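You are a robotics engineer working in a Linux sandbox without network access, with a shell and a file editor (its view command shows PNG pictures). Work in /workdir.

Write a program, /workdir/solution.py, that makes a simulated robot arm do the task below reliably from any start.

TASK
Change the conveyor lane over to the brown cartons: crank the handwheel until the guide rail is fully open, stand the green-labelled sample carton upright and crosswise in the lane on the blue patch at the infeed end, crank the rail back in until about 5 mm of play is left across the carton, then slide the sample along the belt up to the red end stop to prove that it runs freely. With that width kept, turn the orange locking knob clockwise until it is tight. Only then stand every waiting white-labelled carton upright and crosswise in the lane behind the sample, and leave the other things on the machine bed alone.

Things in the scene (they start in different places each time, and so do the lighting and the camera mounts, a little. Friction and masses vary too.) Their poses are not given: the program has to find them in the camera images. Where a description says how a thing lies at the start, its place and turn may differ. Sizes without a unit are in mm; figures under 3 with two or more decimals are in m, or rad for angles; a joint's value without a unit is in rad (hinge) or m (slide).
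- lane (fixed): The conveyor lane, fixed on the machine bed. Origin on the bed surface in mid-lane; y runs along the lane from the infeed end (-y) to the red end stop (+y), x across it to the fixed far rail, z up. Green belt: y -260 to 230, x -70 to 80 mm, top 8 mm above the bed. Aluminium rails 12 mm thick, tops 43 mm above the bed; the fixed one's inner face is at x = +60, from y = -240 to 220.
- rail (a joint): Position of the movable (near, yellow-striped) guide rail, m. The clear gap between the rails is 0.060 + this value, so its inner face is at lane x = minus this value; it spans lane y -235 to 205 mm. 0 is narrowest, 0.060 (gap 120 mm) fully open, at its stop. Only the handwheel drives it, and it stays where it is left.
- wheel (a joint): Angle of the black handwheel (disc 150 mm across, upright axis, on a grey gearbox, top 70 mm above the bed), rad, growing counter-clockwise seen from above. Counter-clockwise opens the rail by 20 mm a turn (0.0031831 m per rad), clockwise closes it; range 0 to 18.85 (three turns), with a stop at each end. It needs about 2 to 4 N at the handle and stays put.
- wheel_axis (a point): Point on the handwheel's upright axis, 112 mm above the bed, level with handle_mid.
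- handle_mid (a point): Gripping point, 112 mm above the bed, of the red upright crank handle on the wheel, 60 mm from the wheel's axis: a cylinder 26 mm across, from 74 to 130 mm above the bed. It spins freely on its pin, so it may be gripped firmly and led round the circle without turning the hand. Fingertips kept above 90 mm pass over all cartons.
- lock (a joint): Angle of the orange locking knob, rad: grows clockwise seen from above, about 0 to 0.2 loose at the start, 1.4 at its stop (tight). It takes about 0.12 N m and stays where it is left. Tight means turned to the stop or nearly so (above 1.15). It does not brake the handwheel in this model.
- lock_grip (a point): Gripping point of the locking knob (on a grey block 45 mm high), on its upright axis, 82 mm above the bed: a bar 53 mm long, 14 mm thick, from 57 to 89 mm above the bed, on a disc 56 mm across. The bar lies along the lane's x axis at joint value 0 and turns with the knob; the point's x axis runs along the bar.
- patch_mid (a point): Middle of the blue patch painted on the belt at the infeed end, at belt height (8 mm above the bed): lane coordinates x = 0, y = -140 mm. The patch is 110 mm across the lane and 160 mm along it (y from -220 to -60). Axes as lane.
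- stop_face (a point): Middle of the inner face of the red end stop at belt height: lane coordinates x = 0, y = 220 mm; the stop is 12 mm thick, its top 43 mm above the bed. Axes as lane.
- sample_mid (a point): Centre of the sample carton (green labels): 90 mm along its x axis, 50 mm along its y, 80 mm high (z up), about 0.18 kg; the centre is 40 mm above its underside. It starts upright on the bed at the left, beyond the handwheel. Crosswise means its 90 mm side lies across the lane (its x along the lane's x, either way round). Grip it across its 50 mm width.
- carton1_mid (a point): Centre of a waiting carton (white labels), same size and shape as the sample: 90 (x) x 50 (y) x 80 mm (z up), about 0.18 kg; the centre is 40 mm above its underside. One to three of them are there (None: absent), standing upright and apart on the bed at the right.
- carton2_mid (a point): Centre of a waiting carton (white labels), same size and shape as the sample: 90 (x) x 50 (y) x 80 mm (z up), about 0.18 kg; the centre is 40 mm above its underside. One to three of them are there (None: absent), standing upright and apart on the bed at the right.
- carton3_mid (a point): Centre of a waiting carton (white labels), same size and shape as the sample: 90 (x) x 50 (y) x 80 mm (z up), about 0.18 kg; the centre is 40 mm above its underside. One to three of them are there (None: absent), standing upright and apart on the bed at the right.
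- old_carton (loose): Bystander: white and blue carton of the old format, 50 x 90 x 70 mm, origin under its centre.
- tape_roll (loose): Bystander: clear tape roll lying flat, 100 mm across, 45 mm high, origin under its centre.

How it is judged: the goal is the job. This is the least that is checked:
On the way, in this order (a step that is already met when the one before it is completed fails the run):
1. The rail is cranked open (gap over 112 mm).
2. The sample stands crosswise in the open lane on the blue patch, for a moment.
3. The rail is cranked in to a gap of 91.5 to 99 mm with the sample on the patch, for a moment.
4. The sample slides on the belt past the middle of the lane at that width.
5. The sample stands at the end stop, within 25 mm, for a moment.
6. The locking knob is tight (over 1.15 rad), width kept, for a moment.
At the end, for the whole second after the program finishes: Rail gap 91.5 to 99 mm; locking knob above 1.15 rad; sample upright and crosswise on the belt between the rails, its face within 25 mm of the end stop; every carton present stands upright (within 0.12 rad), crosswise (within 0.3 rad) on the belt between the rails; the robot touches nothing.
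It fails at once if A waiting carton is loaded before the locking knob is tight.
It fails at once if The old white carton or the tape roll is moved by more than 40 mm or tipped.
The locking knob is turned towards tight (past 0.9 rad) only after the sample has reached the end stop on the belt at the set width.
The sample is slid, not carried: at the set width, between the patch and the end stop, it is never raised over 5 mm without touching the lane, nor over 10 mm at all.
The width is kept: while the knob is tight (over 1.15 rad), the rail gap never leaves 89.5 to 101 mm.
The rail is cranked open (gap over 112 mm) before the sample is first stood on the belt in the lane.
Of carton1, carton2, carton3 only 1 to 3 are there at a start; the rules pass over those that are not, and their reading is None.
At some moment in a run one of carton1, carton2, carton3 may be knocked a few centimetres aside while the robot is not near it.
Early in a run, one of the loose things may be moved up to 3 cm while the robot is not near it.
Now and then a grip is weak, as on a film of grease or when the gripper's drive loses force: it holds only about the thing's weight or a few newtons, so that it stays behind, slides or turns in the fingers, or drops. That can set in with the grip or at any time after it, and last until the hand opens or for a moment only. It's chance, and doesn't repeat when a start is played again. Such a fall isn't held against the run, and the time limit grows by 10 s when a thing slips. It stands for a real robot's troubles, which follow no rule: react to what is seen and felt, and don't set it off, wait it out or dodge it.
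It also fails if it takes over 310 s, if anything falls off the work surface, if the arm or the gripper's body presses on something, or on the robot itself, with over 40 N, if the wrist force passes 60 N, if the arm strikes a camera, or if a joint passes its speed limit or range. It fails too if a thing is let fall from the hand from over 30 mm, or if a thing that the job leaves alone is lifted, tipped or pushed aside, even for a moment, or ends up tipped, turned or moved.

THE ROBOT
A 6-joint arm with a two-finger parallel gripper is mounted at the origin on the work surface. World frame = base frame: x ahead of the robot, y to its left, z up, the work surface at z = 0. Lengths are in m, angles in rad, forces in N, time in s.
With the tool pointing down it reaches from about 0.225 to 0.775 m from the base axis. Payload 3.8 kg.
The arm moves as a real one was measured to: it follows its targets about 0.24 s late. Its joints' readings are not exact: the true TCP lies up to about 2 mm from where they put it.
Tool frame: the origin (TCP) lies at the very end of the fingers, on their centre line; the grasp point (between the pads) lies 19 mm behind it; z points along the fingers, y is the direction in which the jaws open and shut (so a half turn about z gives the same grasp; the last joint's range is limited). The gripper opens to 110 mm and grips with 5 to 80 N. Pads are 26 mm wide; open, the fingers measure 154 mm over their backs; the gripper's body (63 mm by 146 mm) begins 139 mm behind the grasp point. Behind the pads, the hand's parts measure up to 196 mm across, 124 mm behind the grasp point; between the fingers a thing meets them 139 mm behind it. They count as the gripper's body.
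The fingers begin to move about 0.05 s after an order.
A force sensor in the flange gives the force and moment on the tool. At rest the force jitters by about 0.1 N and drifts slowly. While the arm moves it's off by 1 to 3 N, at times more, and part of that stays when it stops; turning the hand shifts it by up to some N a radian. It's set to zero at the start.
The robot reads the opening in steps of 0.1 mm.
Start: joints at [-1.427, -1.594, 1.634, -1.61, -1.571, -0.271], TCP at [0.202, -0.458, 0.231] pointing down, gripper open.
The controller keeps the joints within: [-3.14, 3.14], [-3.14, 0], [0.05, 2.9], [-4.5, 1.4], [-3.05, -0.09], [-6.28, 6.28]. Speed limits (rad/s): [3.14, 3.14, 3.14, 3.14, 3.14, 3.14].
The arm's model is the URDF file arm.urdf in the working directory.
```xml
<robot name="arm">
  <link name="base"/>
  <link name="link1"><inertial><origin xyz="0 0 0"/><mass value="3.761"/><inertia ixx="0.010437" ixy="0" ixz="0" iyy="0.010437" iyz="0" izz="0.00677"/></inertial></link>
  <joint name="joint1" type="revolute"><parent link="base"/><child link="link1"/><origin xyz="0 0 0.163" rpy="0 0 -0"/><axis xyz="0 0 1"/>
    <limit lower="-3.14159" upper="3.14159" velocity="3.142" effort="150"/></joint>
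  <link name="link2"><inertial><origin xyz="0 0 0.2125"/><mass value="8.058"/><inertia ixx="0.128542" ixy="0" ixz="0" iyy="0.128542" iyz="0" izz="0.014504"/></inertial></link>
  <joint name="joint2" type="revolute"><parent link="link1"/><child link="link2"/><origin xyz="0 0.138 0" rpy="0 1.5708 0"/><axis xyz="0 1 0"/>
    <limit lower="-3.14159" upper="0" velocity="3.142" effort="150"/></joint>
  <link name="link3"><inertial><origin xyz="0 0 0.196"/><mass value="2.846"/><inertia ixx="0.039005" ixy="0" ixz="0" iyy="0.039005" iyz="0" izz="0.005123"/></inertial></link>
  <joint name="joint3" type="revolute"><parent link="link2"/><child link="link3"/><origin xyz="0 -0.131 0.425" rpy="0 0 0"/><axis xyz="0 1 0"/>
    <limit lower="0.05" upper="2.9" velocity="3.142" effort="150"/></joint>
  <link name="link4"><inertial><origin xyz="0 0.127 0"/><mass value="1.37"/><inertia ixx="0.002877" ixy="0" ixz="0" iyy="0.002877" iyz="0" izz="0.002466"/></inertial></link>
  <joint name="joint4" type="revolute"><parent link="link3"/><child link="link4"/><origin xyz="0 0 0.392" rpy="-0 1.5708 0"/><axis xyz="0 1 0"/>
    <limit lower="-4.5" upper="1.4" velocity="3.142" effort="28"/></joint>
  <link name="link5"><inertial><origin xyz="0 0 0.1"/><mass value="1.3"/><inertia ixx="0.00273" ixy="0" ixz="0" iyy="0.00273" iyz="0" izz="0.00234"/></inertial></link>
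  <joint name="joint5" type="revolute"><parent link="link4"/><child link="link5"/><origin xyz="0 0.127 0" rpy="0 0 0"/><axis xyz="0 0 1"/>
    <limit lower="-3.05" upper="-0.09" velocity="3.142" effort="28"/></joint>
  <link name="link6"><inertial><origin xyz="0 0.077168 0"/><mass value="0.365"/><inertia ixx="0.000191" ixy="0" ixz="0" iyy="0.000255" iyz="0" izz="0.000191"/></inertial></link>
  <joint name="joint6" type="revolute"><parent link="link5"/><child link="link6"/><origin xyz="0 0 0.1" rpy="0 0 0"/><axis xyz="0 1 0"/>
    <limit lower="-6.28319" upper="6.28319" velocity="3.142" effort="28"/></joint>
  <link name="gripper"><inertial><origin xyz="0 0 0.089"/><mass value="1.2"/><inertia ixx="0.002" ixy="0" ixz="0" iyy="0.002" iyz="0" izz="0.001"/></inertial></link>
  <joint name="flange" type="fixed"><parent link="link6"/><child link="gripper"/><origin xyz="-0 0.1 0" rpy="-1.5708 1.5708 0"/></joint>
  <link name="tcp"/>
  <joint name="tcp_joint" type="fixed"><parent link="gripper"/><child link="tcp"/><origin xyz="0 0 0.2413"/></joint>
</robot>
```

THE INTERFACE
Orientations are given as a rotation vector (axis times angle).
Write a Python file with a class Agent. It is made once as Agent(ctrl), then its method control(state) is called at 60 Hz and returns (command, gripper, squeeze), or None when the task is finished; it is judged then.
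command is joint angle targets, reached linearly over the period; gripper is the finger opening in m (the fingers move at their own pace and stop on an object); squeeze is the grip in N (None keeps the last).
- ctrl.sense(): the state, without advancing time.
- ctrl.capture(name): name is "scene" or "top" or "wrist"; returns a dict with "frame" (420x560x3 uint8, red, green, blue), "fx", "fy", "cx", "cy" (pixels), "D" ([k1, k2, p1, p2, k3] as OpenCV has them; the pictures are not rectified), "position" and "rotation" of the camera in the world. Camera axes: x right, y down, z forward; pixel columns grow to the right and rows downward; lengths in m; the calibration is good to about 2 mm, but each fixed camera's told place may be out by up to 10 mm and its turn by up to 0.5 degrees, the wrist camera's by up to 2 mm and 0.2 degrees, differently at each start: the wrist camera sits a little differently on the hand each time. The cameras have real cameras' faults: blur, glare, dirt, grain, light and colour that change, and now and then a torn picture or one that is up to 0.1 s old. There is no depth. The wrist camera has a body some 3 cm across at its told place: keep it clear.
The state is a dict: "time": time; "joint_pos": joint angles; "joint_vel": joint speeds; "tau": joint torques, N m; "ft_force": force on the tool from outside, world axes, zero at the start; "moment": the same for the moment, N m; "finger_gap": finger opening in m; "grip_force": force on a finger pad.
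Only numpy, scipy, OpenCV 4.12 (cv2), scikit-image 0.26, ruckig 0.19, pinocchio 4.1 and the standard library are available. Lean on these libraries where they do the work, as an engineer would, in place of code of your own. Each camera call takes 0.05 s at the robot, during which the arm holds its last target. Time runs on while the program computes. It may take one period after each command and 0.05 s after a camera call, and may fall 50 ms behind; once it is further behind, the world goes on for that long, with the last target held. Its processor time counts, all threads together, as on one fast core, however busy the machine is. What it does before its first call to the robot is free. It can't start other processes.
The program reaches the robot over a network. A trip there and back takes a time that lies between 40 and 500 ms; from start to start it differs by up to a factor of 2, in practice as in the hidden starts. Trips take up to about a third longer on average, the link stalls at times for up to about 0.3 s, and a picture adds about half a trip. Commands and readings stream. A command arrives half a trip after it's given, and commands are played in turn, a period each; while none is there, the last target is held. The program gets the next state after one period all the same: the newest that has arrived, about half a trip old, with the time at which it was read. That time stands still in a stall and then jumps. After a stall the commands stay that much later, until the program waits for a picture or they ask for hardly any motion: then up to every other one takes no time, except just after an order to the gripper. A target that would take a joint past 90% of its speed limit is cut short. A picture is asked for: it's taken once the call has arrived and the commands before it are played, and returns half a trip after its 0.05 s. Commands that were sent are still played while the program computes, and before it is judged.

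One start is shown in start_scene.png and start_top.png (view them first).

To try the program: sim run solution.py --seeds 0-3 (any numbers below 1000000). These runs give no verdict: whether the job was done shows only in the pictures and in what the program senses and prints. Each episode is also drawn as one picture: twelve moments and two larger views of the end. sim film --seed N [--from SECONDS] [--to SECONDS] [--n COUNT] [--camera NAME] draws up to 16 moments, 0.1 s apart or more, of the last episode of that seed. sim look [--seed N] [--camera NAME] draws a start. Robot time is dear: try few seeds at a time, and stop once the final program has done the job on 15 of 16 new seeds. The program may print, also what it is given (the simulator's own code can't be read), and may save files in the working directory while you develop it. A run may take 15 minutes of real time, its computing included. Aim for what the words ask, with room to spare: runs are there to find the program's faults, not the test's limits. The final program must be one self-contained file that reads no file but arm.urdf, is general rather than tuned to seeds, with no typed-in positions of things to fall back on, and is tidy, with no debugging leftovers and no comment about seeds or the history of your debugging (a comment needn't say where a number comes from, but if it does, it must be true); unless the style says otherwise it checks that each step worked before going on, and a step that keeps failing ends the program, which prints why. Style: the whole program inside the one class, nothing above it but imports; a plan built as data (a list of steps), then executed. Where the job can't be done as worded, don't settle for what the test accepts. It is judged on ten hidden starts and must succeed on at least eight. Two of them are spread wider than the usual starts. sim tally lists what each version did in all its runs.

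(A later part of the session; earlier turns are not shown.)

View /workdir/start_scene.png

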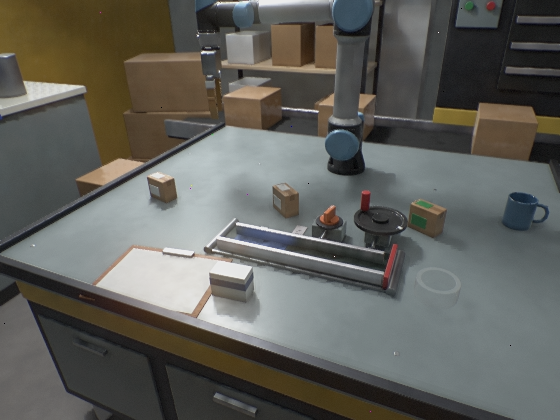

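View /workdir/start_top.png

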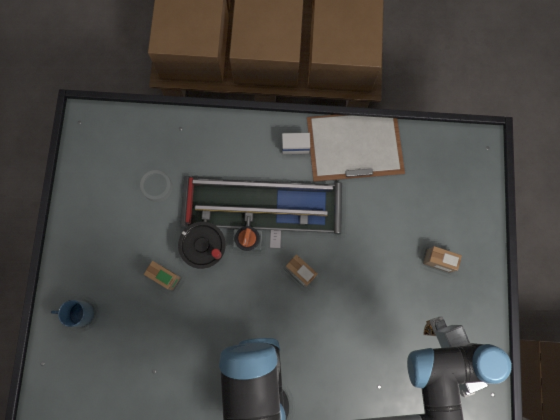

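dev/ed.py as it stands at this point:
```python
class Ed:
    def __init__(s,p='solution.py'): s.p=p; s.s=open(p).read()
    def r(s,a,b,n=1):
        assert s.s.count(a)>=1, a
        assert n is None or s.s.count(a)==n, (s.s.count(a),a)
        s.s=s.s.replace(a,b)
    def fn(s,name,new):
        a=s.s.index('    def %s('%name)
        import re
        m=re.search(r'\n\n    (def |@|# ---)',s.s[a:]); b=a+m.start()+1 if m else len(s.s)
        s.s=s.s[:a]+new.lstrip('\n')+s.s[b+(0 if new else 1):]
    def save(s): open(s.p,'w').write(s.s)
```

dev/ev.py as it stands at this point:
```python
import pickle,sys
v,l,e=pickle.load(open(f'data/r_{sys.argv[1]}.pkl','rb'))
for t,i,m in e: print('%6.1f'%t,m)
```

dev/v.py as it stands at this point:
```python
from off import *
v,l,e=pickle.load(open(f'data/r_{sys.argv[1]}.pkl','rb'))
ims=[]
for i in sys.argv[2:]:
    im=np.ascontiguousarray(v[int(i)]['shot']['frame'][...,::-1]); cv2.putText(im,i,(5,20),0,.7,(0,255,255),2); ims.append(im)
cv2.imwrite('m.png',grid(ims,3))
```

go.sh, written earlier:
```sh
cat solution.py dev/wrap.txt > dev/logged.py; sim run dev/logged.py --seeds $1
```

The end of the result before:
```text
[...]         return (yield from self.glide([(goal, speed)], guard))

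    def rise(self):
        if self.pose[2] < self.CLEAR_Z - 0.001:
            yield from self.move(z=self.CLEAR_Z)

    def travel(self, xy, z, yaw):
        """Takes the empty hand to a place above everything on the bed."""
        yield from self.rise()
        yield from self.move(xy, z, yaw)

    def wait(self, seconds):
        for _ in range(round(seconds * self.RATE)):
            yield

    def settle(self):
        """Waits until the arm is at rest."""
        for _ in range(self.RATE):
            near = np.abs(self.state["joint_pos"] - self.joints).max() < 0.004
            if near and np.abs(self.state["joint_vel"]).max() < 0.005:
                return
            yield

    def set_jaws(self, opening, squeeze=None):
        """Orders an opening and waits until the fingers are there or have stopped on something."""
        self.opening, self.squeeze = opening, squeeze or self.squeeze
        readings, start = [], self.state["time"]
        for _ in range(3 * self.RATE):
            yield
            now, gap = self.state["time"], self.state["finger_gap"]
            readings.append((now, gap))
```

```bash
cd /workdir; cat > dev/e10.py <<'E'
from ed import *
e=Ed()
e.fn('follow','''
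    def follow(self, poses, guard=None, halt=None):
        """Plays poses and lets the arm catch up. True if it was stopped on the way.

        The targets run ahead of the arm. If guard() holds, the hand backs off to where it was at
        that moment; if halt() holds, it stops at the last target.
        """
        for pose in itertools.chain(poses, self.catch_up()):
            self.aim(pose)
            yield
            touched = guard and guard()
            if touched or (halt and halt()):
                if touched:
                    self.aim(self.measured_pose())
                yield from self.wait(0.5)
                yield from self.settle()
                return True
        return False
''')
e.r("def glide(self, legs, guard=None, back_off=True)","def glide(self, legs, guard=None, halt=None)")
e.r("guard, back_off))","guard, halt))")
e.r("note_place_until_lost, back_off=False)","halt=note_place_until_lost)")
e.r('''                length = max(np.linalg.norm(change[:3]), 0.2 * abs(change[3]), 1e-5)
''','''                length = max(np.linalg.norm(change[:3]), 0.2 * abs(change[3]), 1e-5)
                if min(self.ceiling(pose) - pose[2] for pose in (start, goal)) < 0.02:
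                    speed = min(speed, 0.15)
''')
e.r('''    def aim(self, pose):
        """Makes a hand pose the target."""
''','''    @staticmethod
    def ceiling(point):
        """How high the TCP can be held above a point, with the elbow still a little bent."""
        return np.sqrt(max(0.811 ** 2 + 0.134 ** 2 - point[:2] @ point[:2], 0)) - 0.178

    def aim(self, pose):
        """Makes a hand pose the target, lowered if need be where the arm is stretched far out."""
        ceiling = self.ceiling(pose)
        self.require(ceiling > min(pose[2], self.HEIGHT + 0.01), "a pose is out of the arm's reach")
        pose = np.r_[pose[:2], min(pose[2], ceiling), pose[3]]
''')
e.r("self.joints, self.pose = joints, np.array(pose)","self.joints, self.pose = joints, pose")
e.r('''        raise self.StepFailed("a pose is out of the arm's reach")''','''        raise self.StepFailed("no joint angles are found for a pose")''')
e.r("        way = min(ways, key=cost)\n",'''        way = min((way for way in ways if all(self.ceiling(via) > 0.14 for via in way[:-1])), key=cost)
''')
e.r("return min(free, key=lambda y: abs(y - wanted))","""return min(free, key=lambda y: (self.ceiling(self.on_lane(self.lane_middle(), y)) < self.CLEAR_Z,
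                                        abs(y - wanted)))""")
e.fn('turn_wheel','''
    def turn_wheel(self, turn, speed, feel_for_stop=False):
        """Leads the gripped handle round the wheel's axis, by an angle or up to the wheel's stop."""
        start, grip = self.known["crank"][0], self.pose.copy()
        axis = grip[:2] - self.CRANK_RADIUS * self.heading(start)
        felt = yield from self.tare()

        def circle():
            for angle, rate in self.profile(turn, speed, 2.0):
                radius = self.CRANK_RADIUS * (1 + self.CIRCLE_SHRINK * rate ** 2)
                yield np.r_[axis + radius * self.heading(start + angle), grip[2:]]

        def resists():
            return np.linalg.norm(felt()[:3]) > (10 if feel_for_stop else 24)

        def slipped():
            return not self.holds(2 * self.HANDLE_RADIUS)

        stopped = yield from self.follow(circle(), resists, slipped)
        self.known["crank"] = np.array([np.arctan2(*(self.pose[:2] - axis)[::-1])])
        self.require(not slipped(), "the handle slipped in the fingers")
        self.require(feel_for_stop or not stopped, "the handle resists")
''')
e.save()
E
python dev/e10.py; bash dev/go.sh 0,11,22,24
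```

```text
seed 0: ran (208.26 s, 10.03 s of it while the program computed)
  peaks (forces smoothed over 0.04 s; joint_speed as a share of its limit): {'wrist_N': 15.17, 'joint_speed': 0.71}
  printed:
    id 13ed3c
    172 s: load the waiting cartons, try 1: the carton slipped out of the fingers
    Changeover done, 2 carton(s) loaded behind the sample.
seed 11: ran (201.94 s, 5.0 s of it while the program computed)
  peaks (forces smoothed over 0.04 s; joint_speed as a share of its limit): {'wrist_N': 26.12, 'joint_speed': 0.75}
  printed:
    id 720ef0
    50 s: stand the sample on the blue patch, try 1: the carton slipped out of the fingers
    142 s: load the waiting cartons, try 1: the carton slipped out of the fingers
    Changeover done, 2 carton(s) loaded behind the sample.
seed 22: ran (33.63 s, 2.11 s of it while the program computed)
  peaks (forces smoothed over 0.04 s; joint_speed as a share of its limit): {'wrist_N': 1.6, 'joint_speed': 0.38}
  printed:
    numpy/_core/fromnumeric.py:3860: RuntimeWarning: Mean of empty slice.
      return _methods._mean(a, axis=axis, dtype=dtype,
    numpy/_core/_methods.py:144: RuntimeWarning: invalid value encountered in divide
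      ret = ret.dtype.type(ret / rcount)
    id 2b9b09
    9 s: find the machine, try 1: the locking knob is not seen
    20 s: find the machine, try 2: the locking knob is not seen
    32 s: find the machine, try 3: the locking knob is not seen
    Stopped: could not find the machine in 3 tries.
seed 24: ran (247.27 s, 7.9 s of it while the program computed)
  peaks (forces smoothed over 0.04 s; joint_speed as a share of its limit): {'wrist_N': 16.78, 'joint_speed': 0.72}
  printed:
    id 8fd166
    144 s: load the waiting cartons, try 1: the carton slipped out of the fingers
    Changeover done, 3 carton(s) loaded behind the sample.
seed 0 drawn, picture: /workdir/pics/film_20_0.png
seed 11 drawn, picture: /workdir/pics/film_20_11.png
seed 22 drawn, picture: /workdir/pics/film_20_22.png
seed 24 drawn, picture: /workdir/pics/film_20_24.png
4 run
```

```bash
cd /workdir; python dev/ev.py 2b9b09 | cut -c1-150|head -12; for i in 13ed3c 720ef0 8fd166; do python dev/ev.py $i | grep -E "carried|route|lock |STEP|FAIL"| cut -c1-150; done; python dev/v.py 2b9b09 0 1 2 3
```

View /workdir/m.png

```text
   0.0 STEP find the machine
   0.0 fit [0] q=0.89 carton=[0.4706 0.4265 1.4044] base=[-0.0001] glow [ 0.   0.  -0.2  0.   0.   0.   0. ]
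   0.0 fit [0] q=0.85 carton=[ 0.4787 -0.3597  3.9001] base=[-0.] glow [0. 0. 0. 0. 0. 0. 0.]
   0.0 fit [0] q=0.77 carton=[ 0.3906 -0.3186  4.2065] base=[-0.] glow [0.  0.  0.1 0.  0.  0.  0. ]
   6.0 fit [2] q=0.93 lane=[0.5733 0.0182 0.0123] rail=[0.0084] glow [-0.  -0.   0.  -0.1  0.4  0.  -0.5]
   8.6 FAIL the locking knob is not seen
   8.6 STEP find the machine
  12.0 fit [4] q=0.99 carton=[0.4601 0.4388 1.3984] base=[-0.0001] glow [ 0.   0.  -0.3  0.   0.   0.   0. ]
  12.0 fit [4] q=0.85 carton=[ 0.4787 -0.3597  3.899 ] base=[-0.] glow [0. 0. 0. 0. 0. 0. 0.]
  12.0 fit [4] q=0.77 carton=[ 0.3905 -0.3186  4.2066] base=[-0.] glow [-0.   0.   0.1  0.   0.   0.   0. ]
  17.6 fit [6] q=0.93 lane=[0.5732 0.0182 0.0123] rail=[0.0084] glow [-0.   0.  -0.  -0.1  0.4  0.  -0.5]
  20.2 FAIL the locking knob is not seen
   0.0 STEP find the machine
  13.6 STEP crank the rail fully open
  39.5 STEP stand the sample on the blue patch
  46.6 route ([array([0.6363, 0.373 , 3.0841]), array([ 0.6096, -0.0912,  3.0841])], 0.059)
  47.9 carried [0. 0. 0.]
  53.6 carried [ 0.3975  2.1208 -3.1815]
  60.4 STEP crank the rail in to 5 mm of play
  77.7 STEP slide the sample to the end stop
  99.3 STEP tighten the locking knob
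 101.5 lock 16 0.1599999999999998
 113.0 lock 17 1.4799999999999993
 113.0 STEP load the waiting cartons
 132.3 route ([array([ 0.4393, -0.2817,  3.0841]), array([ 0.6023, -0.2761,  3.0841]), array([ 0.6173, -0.0165,  3.0841])], 0.059)
 133.7 carried [ -0.8862   0.3719 -23.4021]
 140.2 carried [0. 0. 0.]
 170.8 route ([array([ 0.6023, -0.2761,  3.0841]), array([ 0.6112, -0.1213,  3.0841])], 0.059)
 172.2 FAIL the carton slipped out of the fingers
 173.6 STEP load the waiting cartons
 185.6 route ([array([ 0.6023, -0.2761,  3.0841]), array([ 0.6112, -0.1213,  3.0841])], 0.059)
 187.0 carried [-1.1544 -0.7569 -2.3837]
 190.6 carried [-0.4932  1.3358 -6.5953]
 203.8 STEP check the result
   0.0 STEP find the machine
  14.4 STEP crank the rail fully open
  41.9 STEP stand the sample on the blue patch
  49.1 route ([array([0.4223, 0.3674, 2.6418]), array([0.5801, 0.3433, 3.0842]), array([ 0.5535, -0.1209,  3.0842])], 0.059)
  50.5 FAIL the carton slipped out of the fingers
  51.9 STEP stand the sample on the blue patch
  57.7 route ([array([0.4223, 0.3674, 2.6474]), array([0.5801, 0.3433, 3.0842]), array([ 0.5535, -0.1209,  3.0842])], 0.059)
  59.1 carried [ 0.0393  2.5469 13.2915]
  64.7 carried [0.9357 3.4182 4.2595]
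  72.2 STEP crank the rail in to 5 mm of play
  89.7 STEP slide the sample to the end stop
 111.8 STEP tighten the locking knob
 114.2 lock 17 0.17999999999999977
 126.2 lock 18 1.3799999999999992
 126.2 STEP load the waiting cartons
 140.8 route ([array([ 0.5488, -0.2609,  3.0842]), array([ 0.5612, -0.0463,  3.0842])], 0.059)
 142.5 FAIL the carton slipped out of the fingers
 143.9 STEP load the waiting cartons
 156.2 route ([array([ 0.5488, -0.2609,  3.0842]), array([ 0.5612, -0.0463,  3.0842])], 0.059)
 157.6 carried [-0.4713  0.0033 -1.8786]
 160.9 carried [ -0.808    1.5225 -13.8049]
 178.3 route ([array([ 0.3832, -0.3115,  2.2245]), array([ 0.5462, -0.3058,  3.0842]), array([ 0.5551, -0.1511,  3.0842])], 0.059)
 179.7 carried [-0.5841  1.6231 -8.3261]
 183.8 carried [ -0.2395   1.1484 -10.0846]
 197.1 STEP check the result
   0.0 STEP find the machine
  14.9 STEP crank the rail fully open
  42.0 STEP stand the sample on the blue patch
  56.4 route ([array([0.6311, 0.2781, 3.143 ]), array([ 0.6317, -0.1419,  3.143 ])], 0.059)
  57.8 carried [-0.5045  2.3138  8.6316]
  63.1 carried [ 0.2391  3.1867 -0.5258]
  70.4 STEP crank the rail in to 5 mm of play
  88.2 STEP slide the sample to the end stop
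 110.2 STEP tighten the locking knob
 112.7 lock 19 -0.14000000000000004
 124.7 lock 20 1.2999999999999994
 124.7 STEP load the waiting cartons
 142.8 route ([array([ 0.6353, -0.3269,  3.143 ]), array([0.6348, 0.0381, 3.143 ])], 0.059)
 144.1 FAIL the carton slipped out of the fingers
 145.8 STEP load the waiting cartons
 161.0 route ([array([ 0.6353, -0.3269,  3.143 ]), array([0.6348, 0.0381, 3.143 ])], 0.059)
 162.6 carried [ -3.3553   0.4434 -16.4344]
 166.7 carried [ -4.9003  -2.5234 -27.313 ]
 170.9 carried [-2.7982 -1.5371 -4.756 ]
 195.6 route ([array([ 0.473 , -0.3422,  3.143 ]), array([ 0.6353, -0.3269,  3.143 ]), array([ 0.635 , -0.0669,  3.143 ])], 0.059)
 197.0 carried [-3.1503 -1.9872 12.3356]
 202.9 carried [-1.1987 -0.7055 -2.4495]
 220.4 route ([array([ 0.6353, -0.3269,  3.143 ]), array([ 0.6351, -0.1719,  3.143 ])], 0.059)
 221.8 carried [-1.4554 -0.5807  8.4534]
 226.2 carried [-1.8076 -0.6751  2.3511]
 242.8 STEP check the result
```

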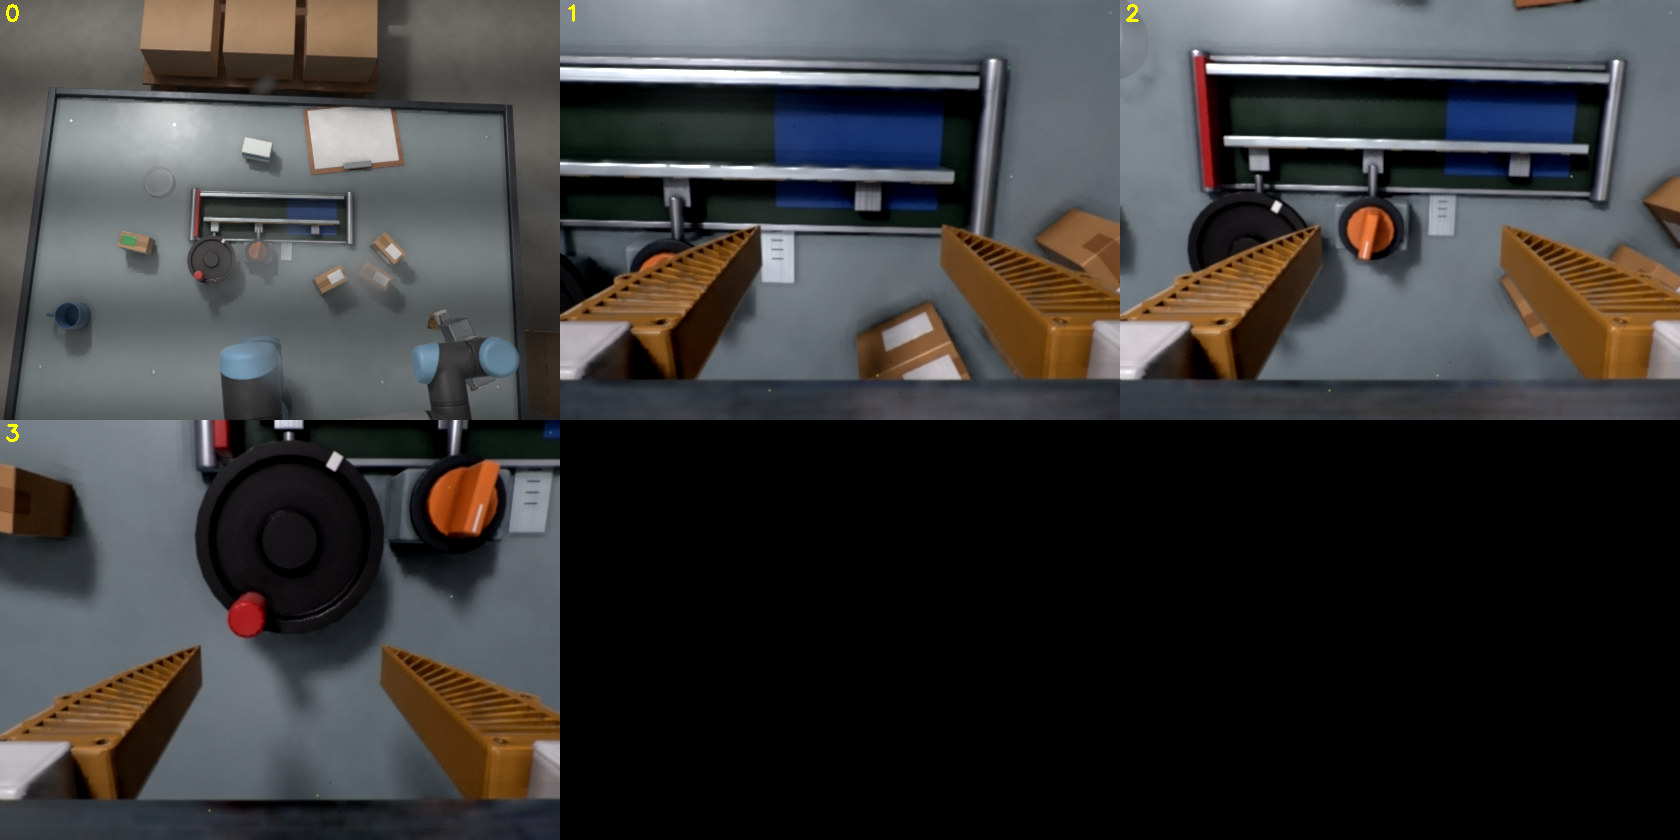

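```bash
cd /workdir; python dev/ev.py 8fd166 | cut -c1-260| grep -v "q=0.[0-4]" | head -75;  python dev/v.py 8fd166 1 3 4 8 9 10 19 20 30 31 32 33
```

View /workdir/m.png

```text
   0.0 STEP find the machine
   0.0 fit [0] q=0.69 carton=[0.5538 0.3262 4.3716] base=[-0.0001] glow [ 0.   0.  -0.1  0.   0.   0.   0. ]
   0.0 fit [0] q=1.00 carton=[ 0.3777 -0.1554  4.5046] base=[-0.0001] glow [ 0.   0.  -0.6  0.   0.   0.   0. ]
   0.0 fit [0] q=0.86 carton=[ 0.5791 -0.337   0.2933] base=[0.] glow [0.  0.  0.1 0.  0.  0.  0. ]
   0.0 fit [0] q=0.83 carton=[ 0.3158 -0.2991  5.902 ] base=[-0.] glow [ 0.   0.  -0.1  0.   0.   0.   0. ]
   6.2 fit [2] q=0.79 lane=[ 0.6252 -0.0002 -0.0032] rail=[0.0098] glow [-0.  -0.   0.  -0.7  0.5  0.   0.1]
  14.9 fit [1, 2, 3, 4, 5] q=0.73 lane=[ 0.6225 -0.002   0.0014] rail=[0.0093] wheel=[0.4788 0.1682] knob=[0.5086 0.0286] crank=[3.0841] mount=[ 0.0012  0.0023  0.0025  0.0005  0.0024 -0.0049] glow [-0.  -1.1  0.2 -0.9  0.2  0.   0.1]
  14.9 STEP crank the rail fully open
  39.8 fit [6] q=0.87 wheel=[0.4786 0.1683] crank=[0.0049] glow [ 0.  -1.1  0.  -0.6  0.   0.   0. ]
  42.0 fit [7] q=0.88 lane=[ 0.6228 -0.002   0.0018] rail=[0.059] glow [ 0.   0.   0.   0.   0.   0.  -0.4]
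  42.0 STEP stand the sample on the blue patch
  52.0 fit [11] q=0.98 carton=[0.5645 0.3122 4.3598] base=[-0.0005] glow [0.  0.  1.3 0.  0.  0.  0. ]
  52.0 grip ((0.05, 0, 0.068), 0.004)
  56.4 route ([array([0.6311, 0.2781, 3.143 ]), array([ 0.6317, -0.1419,  3.143 ])], 0.059)
  57.8 fit [12] q=0.89 carton=[0.5645 0.3123 4.3684] base=[0.0567] pitch=[0.0086] glow [0.  0.  0.4 0.  0.  0.  0. ]
  57.8 carried [-0.5045  2.3138  8.6316]
  63.1 fit [13] q=0.90 carton=[ 0.6315 -0.1419  3.151 ] base=[0.0558] pitch=[-0.0005] glow [0.  0.  0.2 0.  0.  0.  0. ]
  63.1 carried [ 0.2391  3.1867 -0.5258]
  63.1 fit [13] q=0.51 lane=[ 0.6235 -0.0019  0.0019] glow [ 0.   0.   0.   0.   0.   0.  -0.1]
  70.4 fit [14] q=0.76 carton=[ 0.6329 -0.1423  3.1544] base=[0.0067] glow [0.  0.  0.8 0.  0.  0.  0. ]
  70.4 STEP crank the rail in to 5 mm of play
  85.8 fit [15] q=0.78 wheel=[0.4786 0.1685] crank=[-1.4998] glow [ 0.  -1.1  0.  -0.4  0.   0.   0. ]
  88.2 fit [16] q=0.79 lane=[ 0.6227 -0.0019  0.0009] rail=[0.0345] glow [ 0.   0.   0.   0.   0.   0.  -0.3]
  88.2 STEP slide the sample to the end stop
  90.5 fit [17] q=0.64 carton=[ 0.6331 -0.1424  3.15  ] base=[0.0068] glow [0.  0.  0.8 0.  0.  0.  0. ]
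 110.2 fit [18] q=0.69 carton=[0.6332 0.1938 3.1469] base=[0.0079] glow [0.  0.  1.4 0.  0.  0.  0. ]
 110.2 STEP tighten the locking knob
 112.7 fit [19] q=0.81 knob=[0.5086 0.0289] glow [-0.   0.   0.6  0.   0.   0.   0. ]
 112.7 lock 19 -0.14000000000000004
 124.7 fit [20] q=0.85 knob=[0.5086 0.0289] glow [0.  0.  1.2 0.  0.  0.  0. ]
 124.7 lock 20 1.2999999999999994
 124.7 STEP load the waiting cartons
 127.5 fit [21] q=0.70 carton=[ 0.5877 -0.3527  0.2862] base=[0.0007] glow [ 0.   0.  -0.9  0.   0.   0.   0. ]
 130.5 fit [22] q=0.74 carton=[ 0.3219 -0.3159  5.9072] base=[0.0002] glow [ 0.   0.  -0.1  0.   0.   0.   0. ]
 130.5 fit [22] q=0.56 carton=[ 0.3971 -0.2297  4.4924] base=[-0.] glow [ 0.   0.  -0.7  0.   0.   0.   0. ]
 130.5 fit [22] q=0.80 carton=[ 0.5887 -0.3581  0.2408] base=[-0.0003] glow [ 0.   0.  -1.4  0.   0.   0.   0. ]
 133.0 fit [23] q=0.65 carton=[ 0.4006 -0.231   4.5254] base=[0.0007] glow [0.  0.  0.5 0.  0.  0.  0. ]
 133.0 fit [23] q=0.82 carton=[ 0.3238 -0.3148  5.8906] base=[0.0005] glow [0.  0.  0.2 0.  0.  0.  0. ]
 135.1 fit [24] q=0.58 carton=[ 0.4012 -0.2317  4.5207] base=[0.] glow [0.  0.  0.2 0.  0.  0.  0. ]
 135.1 fit [24] q=0.59 carton=[ 0.324  -0.3149  5.8853] base=[0.0006] glow [-0.   0.   0.3  0.   0.   0.   0. ]
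 135.1 grip ((0.035, 0, 0.068), 0.004)
 135.1 grip ((0.035, 0, 0.068), 0.004)
 135.1 grip ((0.035, 0, 0.068), 0.004)
 137.8 fit [25] q=0.74 carton=[ 0.5872 -0.3555  0.2867] base=[-0.0007] glow [ 0.   0.  -0.3  0.   0.   0.   0. ]
 137.8 grip ((0.035, 0, 0.068), 0.004)
 142.8 route ([array([ 0.6353, -0.3269,  3.143 ]), array([0.6348, 0.0381, 3.143 ])], 0.059)
 144.1 FAIL the carton slipped out of the fingers
 145.8 STEP load the waiting cartons
 147.9 fit [26] q=0.76 carton=[ 0.5885 -0.3539  0.2915] base=[0.0006] glow [ 0.  0. -1.  0.  0.  0.  0.]
 150.9 fit [27] q=0.74 carton=[ 0.3224 -0.316   5.9024] base=[0.0002] glow [ 0.   0.  -0.1  0.   0.   0.   0. ]
 150.9 fit [27] q=0.59 carton=[ 0.3972 -0.2297  4.5023] base=[-0.0001] glow [ 0.   0.  -0.8  0.   0.   0.   0. ]
 150.9 fit [27] q=0.79 carton=[ 0.5892 -0.3597  0.2399] base=[-0.0003] glow [ 0.   0.  -1.4  0.   0.   0.   0. ]
 153.4 fit [28] q=0.61 carton=[ 0.4013 -0.2317  4.5204] base=[-0.0001] glow [-0.   0.   0.1  0.   0.   0.   0. ]
 153.4 fit [28] q=0.62 carton=[ 0.3241 -0.3147  5.8823] base=[0.0006] glow [-0.   0.   0.3  0.   0.   0.   0. ]
 153.4 grip ((0.035, 0, 0.068), 0.004)
 153.4 grip ((0.035, 0, 0.068), 0.004)
 153.4 grip ((0.035, 0, 0.068), 0.004)
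 156.1 fit [29] q=0.76 carton=[ 0.5876 -0.3568  0.2923] base=[-0.0007] glow [ 0.   0.  -0.3  0.   0.   0.   0. ]
 156.1 grip ((0.035, 0, 0.068), 0.004)
 161.0 route ([array([ 0.6353, -0.3269,  3.143 ]), array([0.6348, 0.0381, 3.143 ])], 0.059)
 162.6 fit [30] q=0.80 carton=[ 0.5903 -0.3563  0.2901] base=[0.0586] pitch=[-0.0164] glow [ 0.   0.  -0.6  0.   0.   0.   0. ]
 162.6 carried [ -3.3553   0.4434 -16.4344]
 166.7 fit [31] q=0.89 carton=[0.6386 0.0384 0.0046] base=[0.0615] pitch=[-0.0273] glow [ 0.   0.  -0.2  0.   0.   0.   0. ]
 166.7 carried [ -4.9003  -2.5234 -27.313 ]
 166.7 fit [31] q=0.67 lane=[ 0.6237 -0.0021  0.0018] glow [ 0.   0.   0.   0.   0.   0.  -0.4]
 170.9 fit [32] q=0.89 carton=[0.6344 0.0384 0.004 ] base=[0.0565] pitch=[-0.0048] glow [ 0.   0.  -0.2  0.   0.   0.   0. ]
 170.9 carried [-2.7982 -1.5371 -4.756 ]
 170.9 fit [32] q=0.68 lane=[ 0.6237 -0.0021  0.0018] glow [ 0.   0.   0.   0.   0.   0.  -0.4]
 178.8 fit [33] q=0.51 carton=[ 0.6358  0.0385 -0.0642] base=[0.0081] glow [ 0.   0.  -0.9  0.   0.   0.   0. ]
 182.0 fit [34] q=0.60 carton=[ 0.4013 -0.2318  4.5194] base=[0.] glow [0.  0.  0.2 0.  0.  0.  0. ]
 182.0 fit [34] q=0.60 carton=[ 0.324  -0.3147  5.8812] base=[0.0006] glow [0.  0.  0.3 0.  0.  0.  0. ]
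 184.3 fit [35] q=0.64 carton=[ 0.3231 -0.3156  5.9048] base=[-0.] glow [-0.   0.  -0.1  0.   0.   0.   0. ]
 184.3 fit [35] q=0.57 carton=[ 0.4009 -0.2307  4.5429] base=[0.] glow [ 0.   0.  -0.4  0.   0.   0.   0. ]
 187.6 fit [36] q=0.65 carton=[0.6357 0.037  0.0315] base=[0.0084] glow [ 0.   0.  -0.8  0.   0.   0.   0. ]
 187.6 grip ((0.035, 0, 0.068), 0.004)
```

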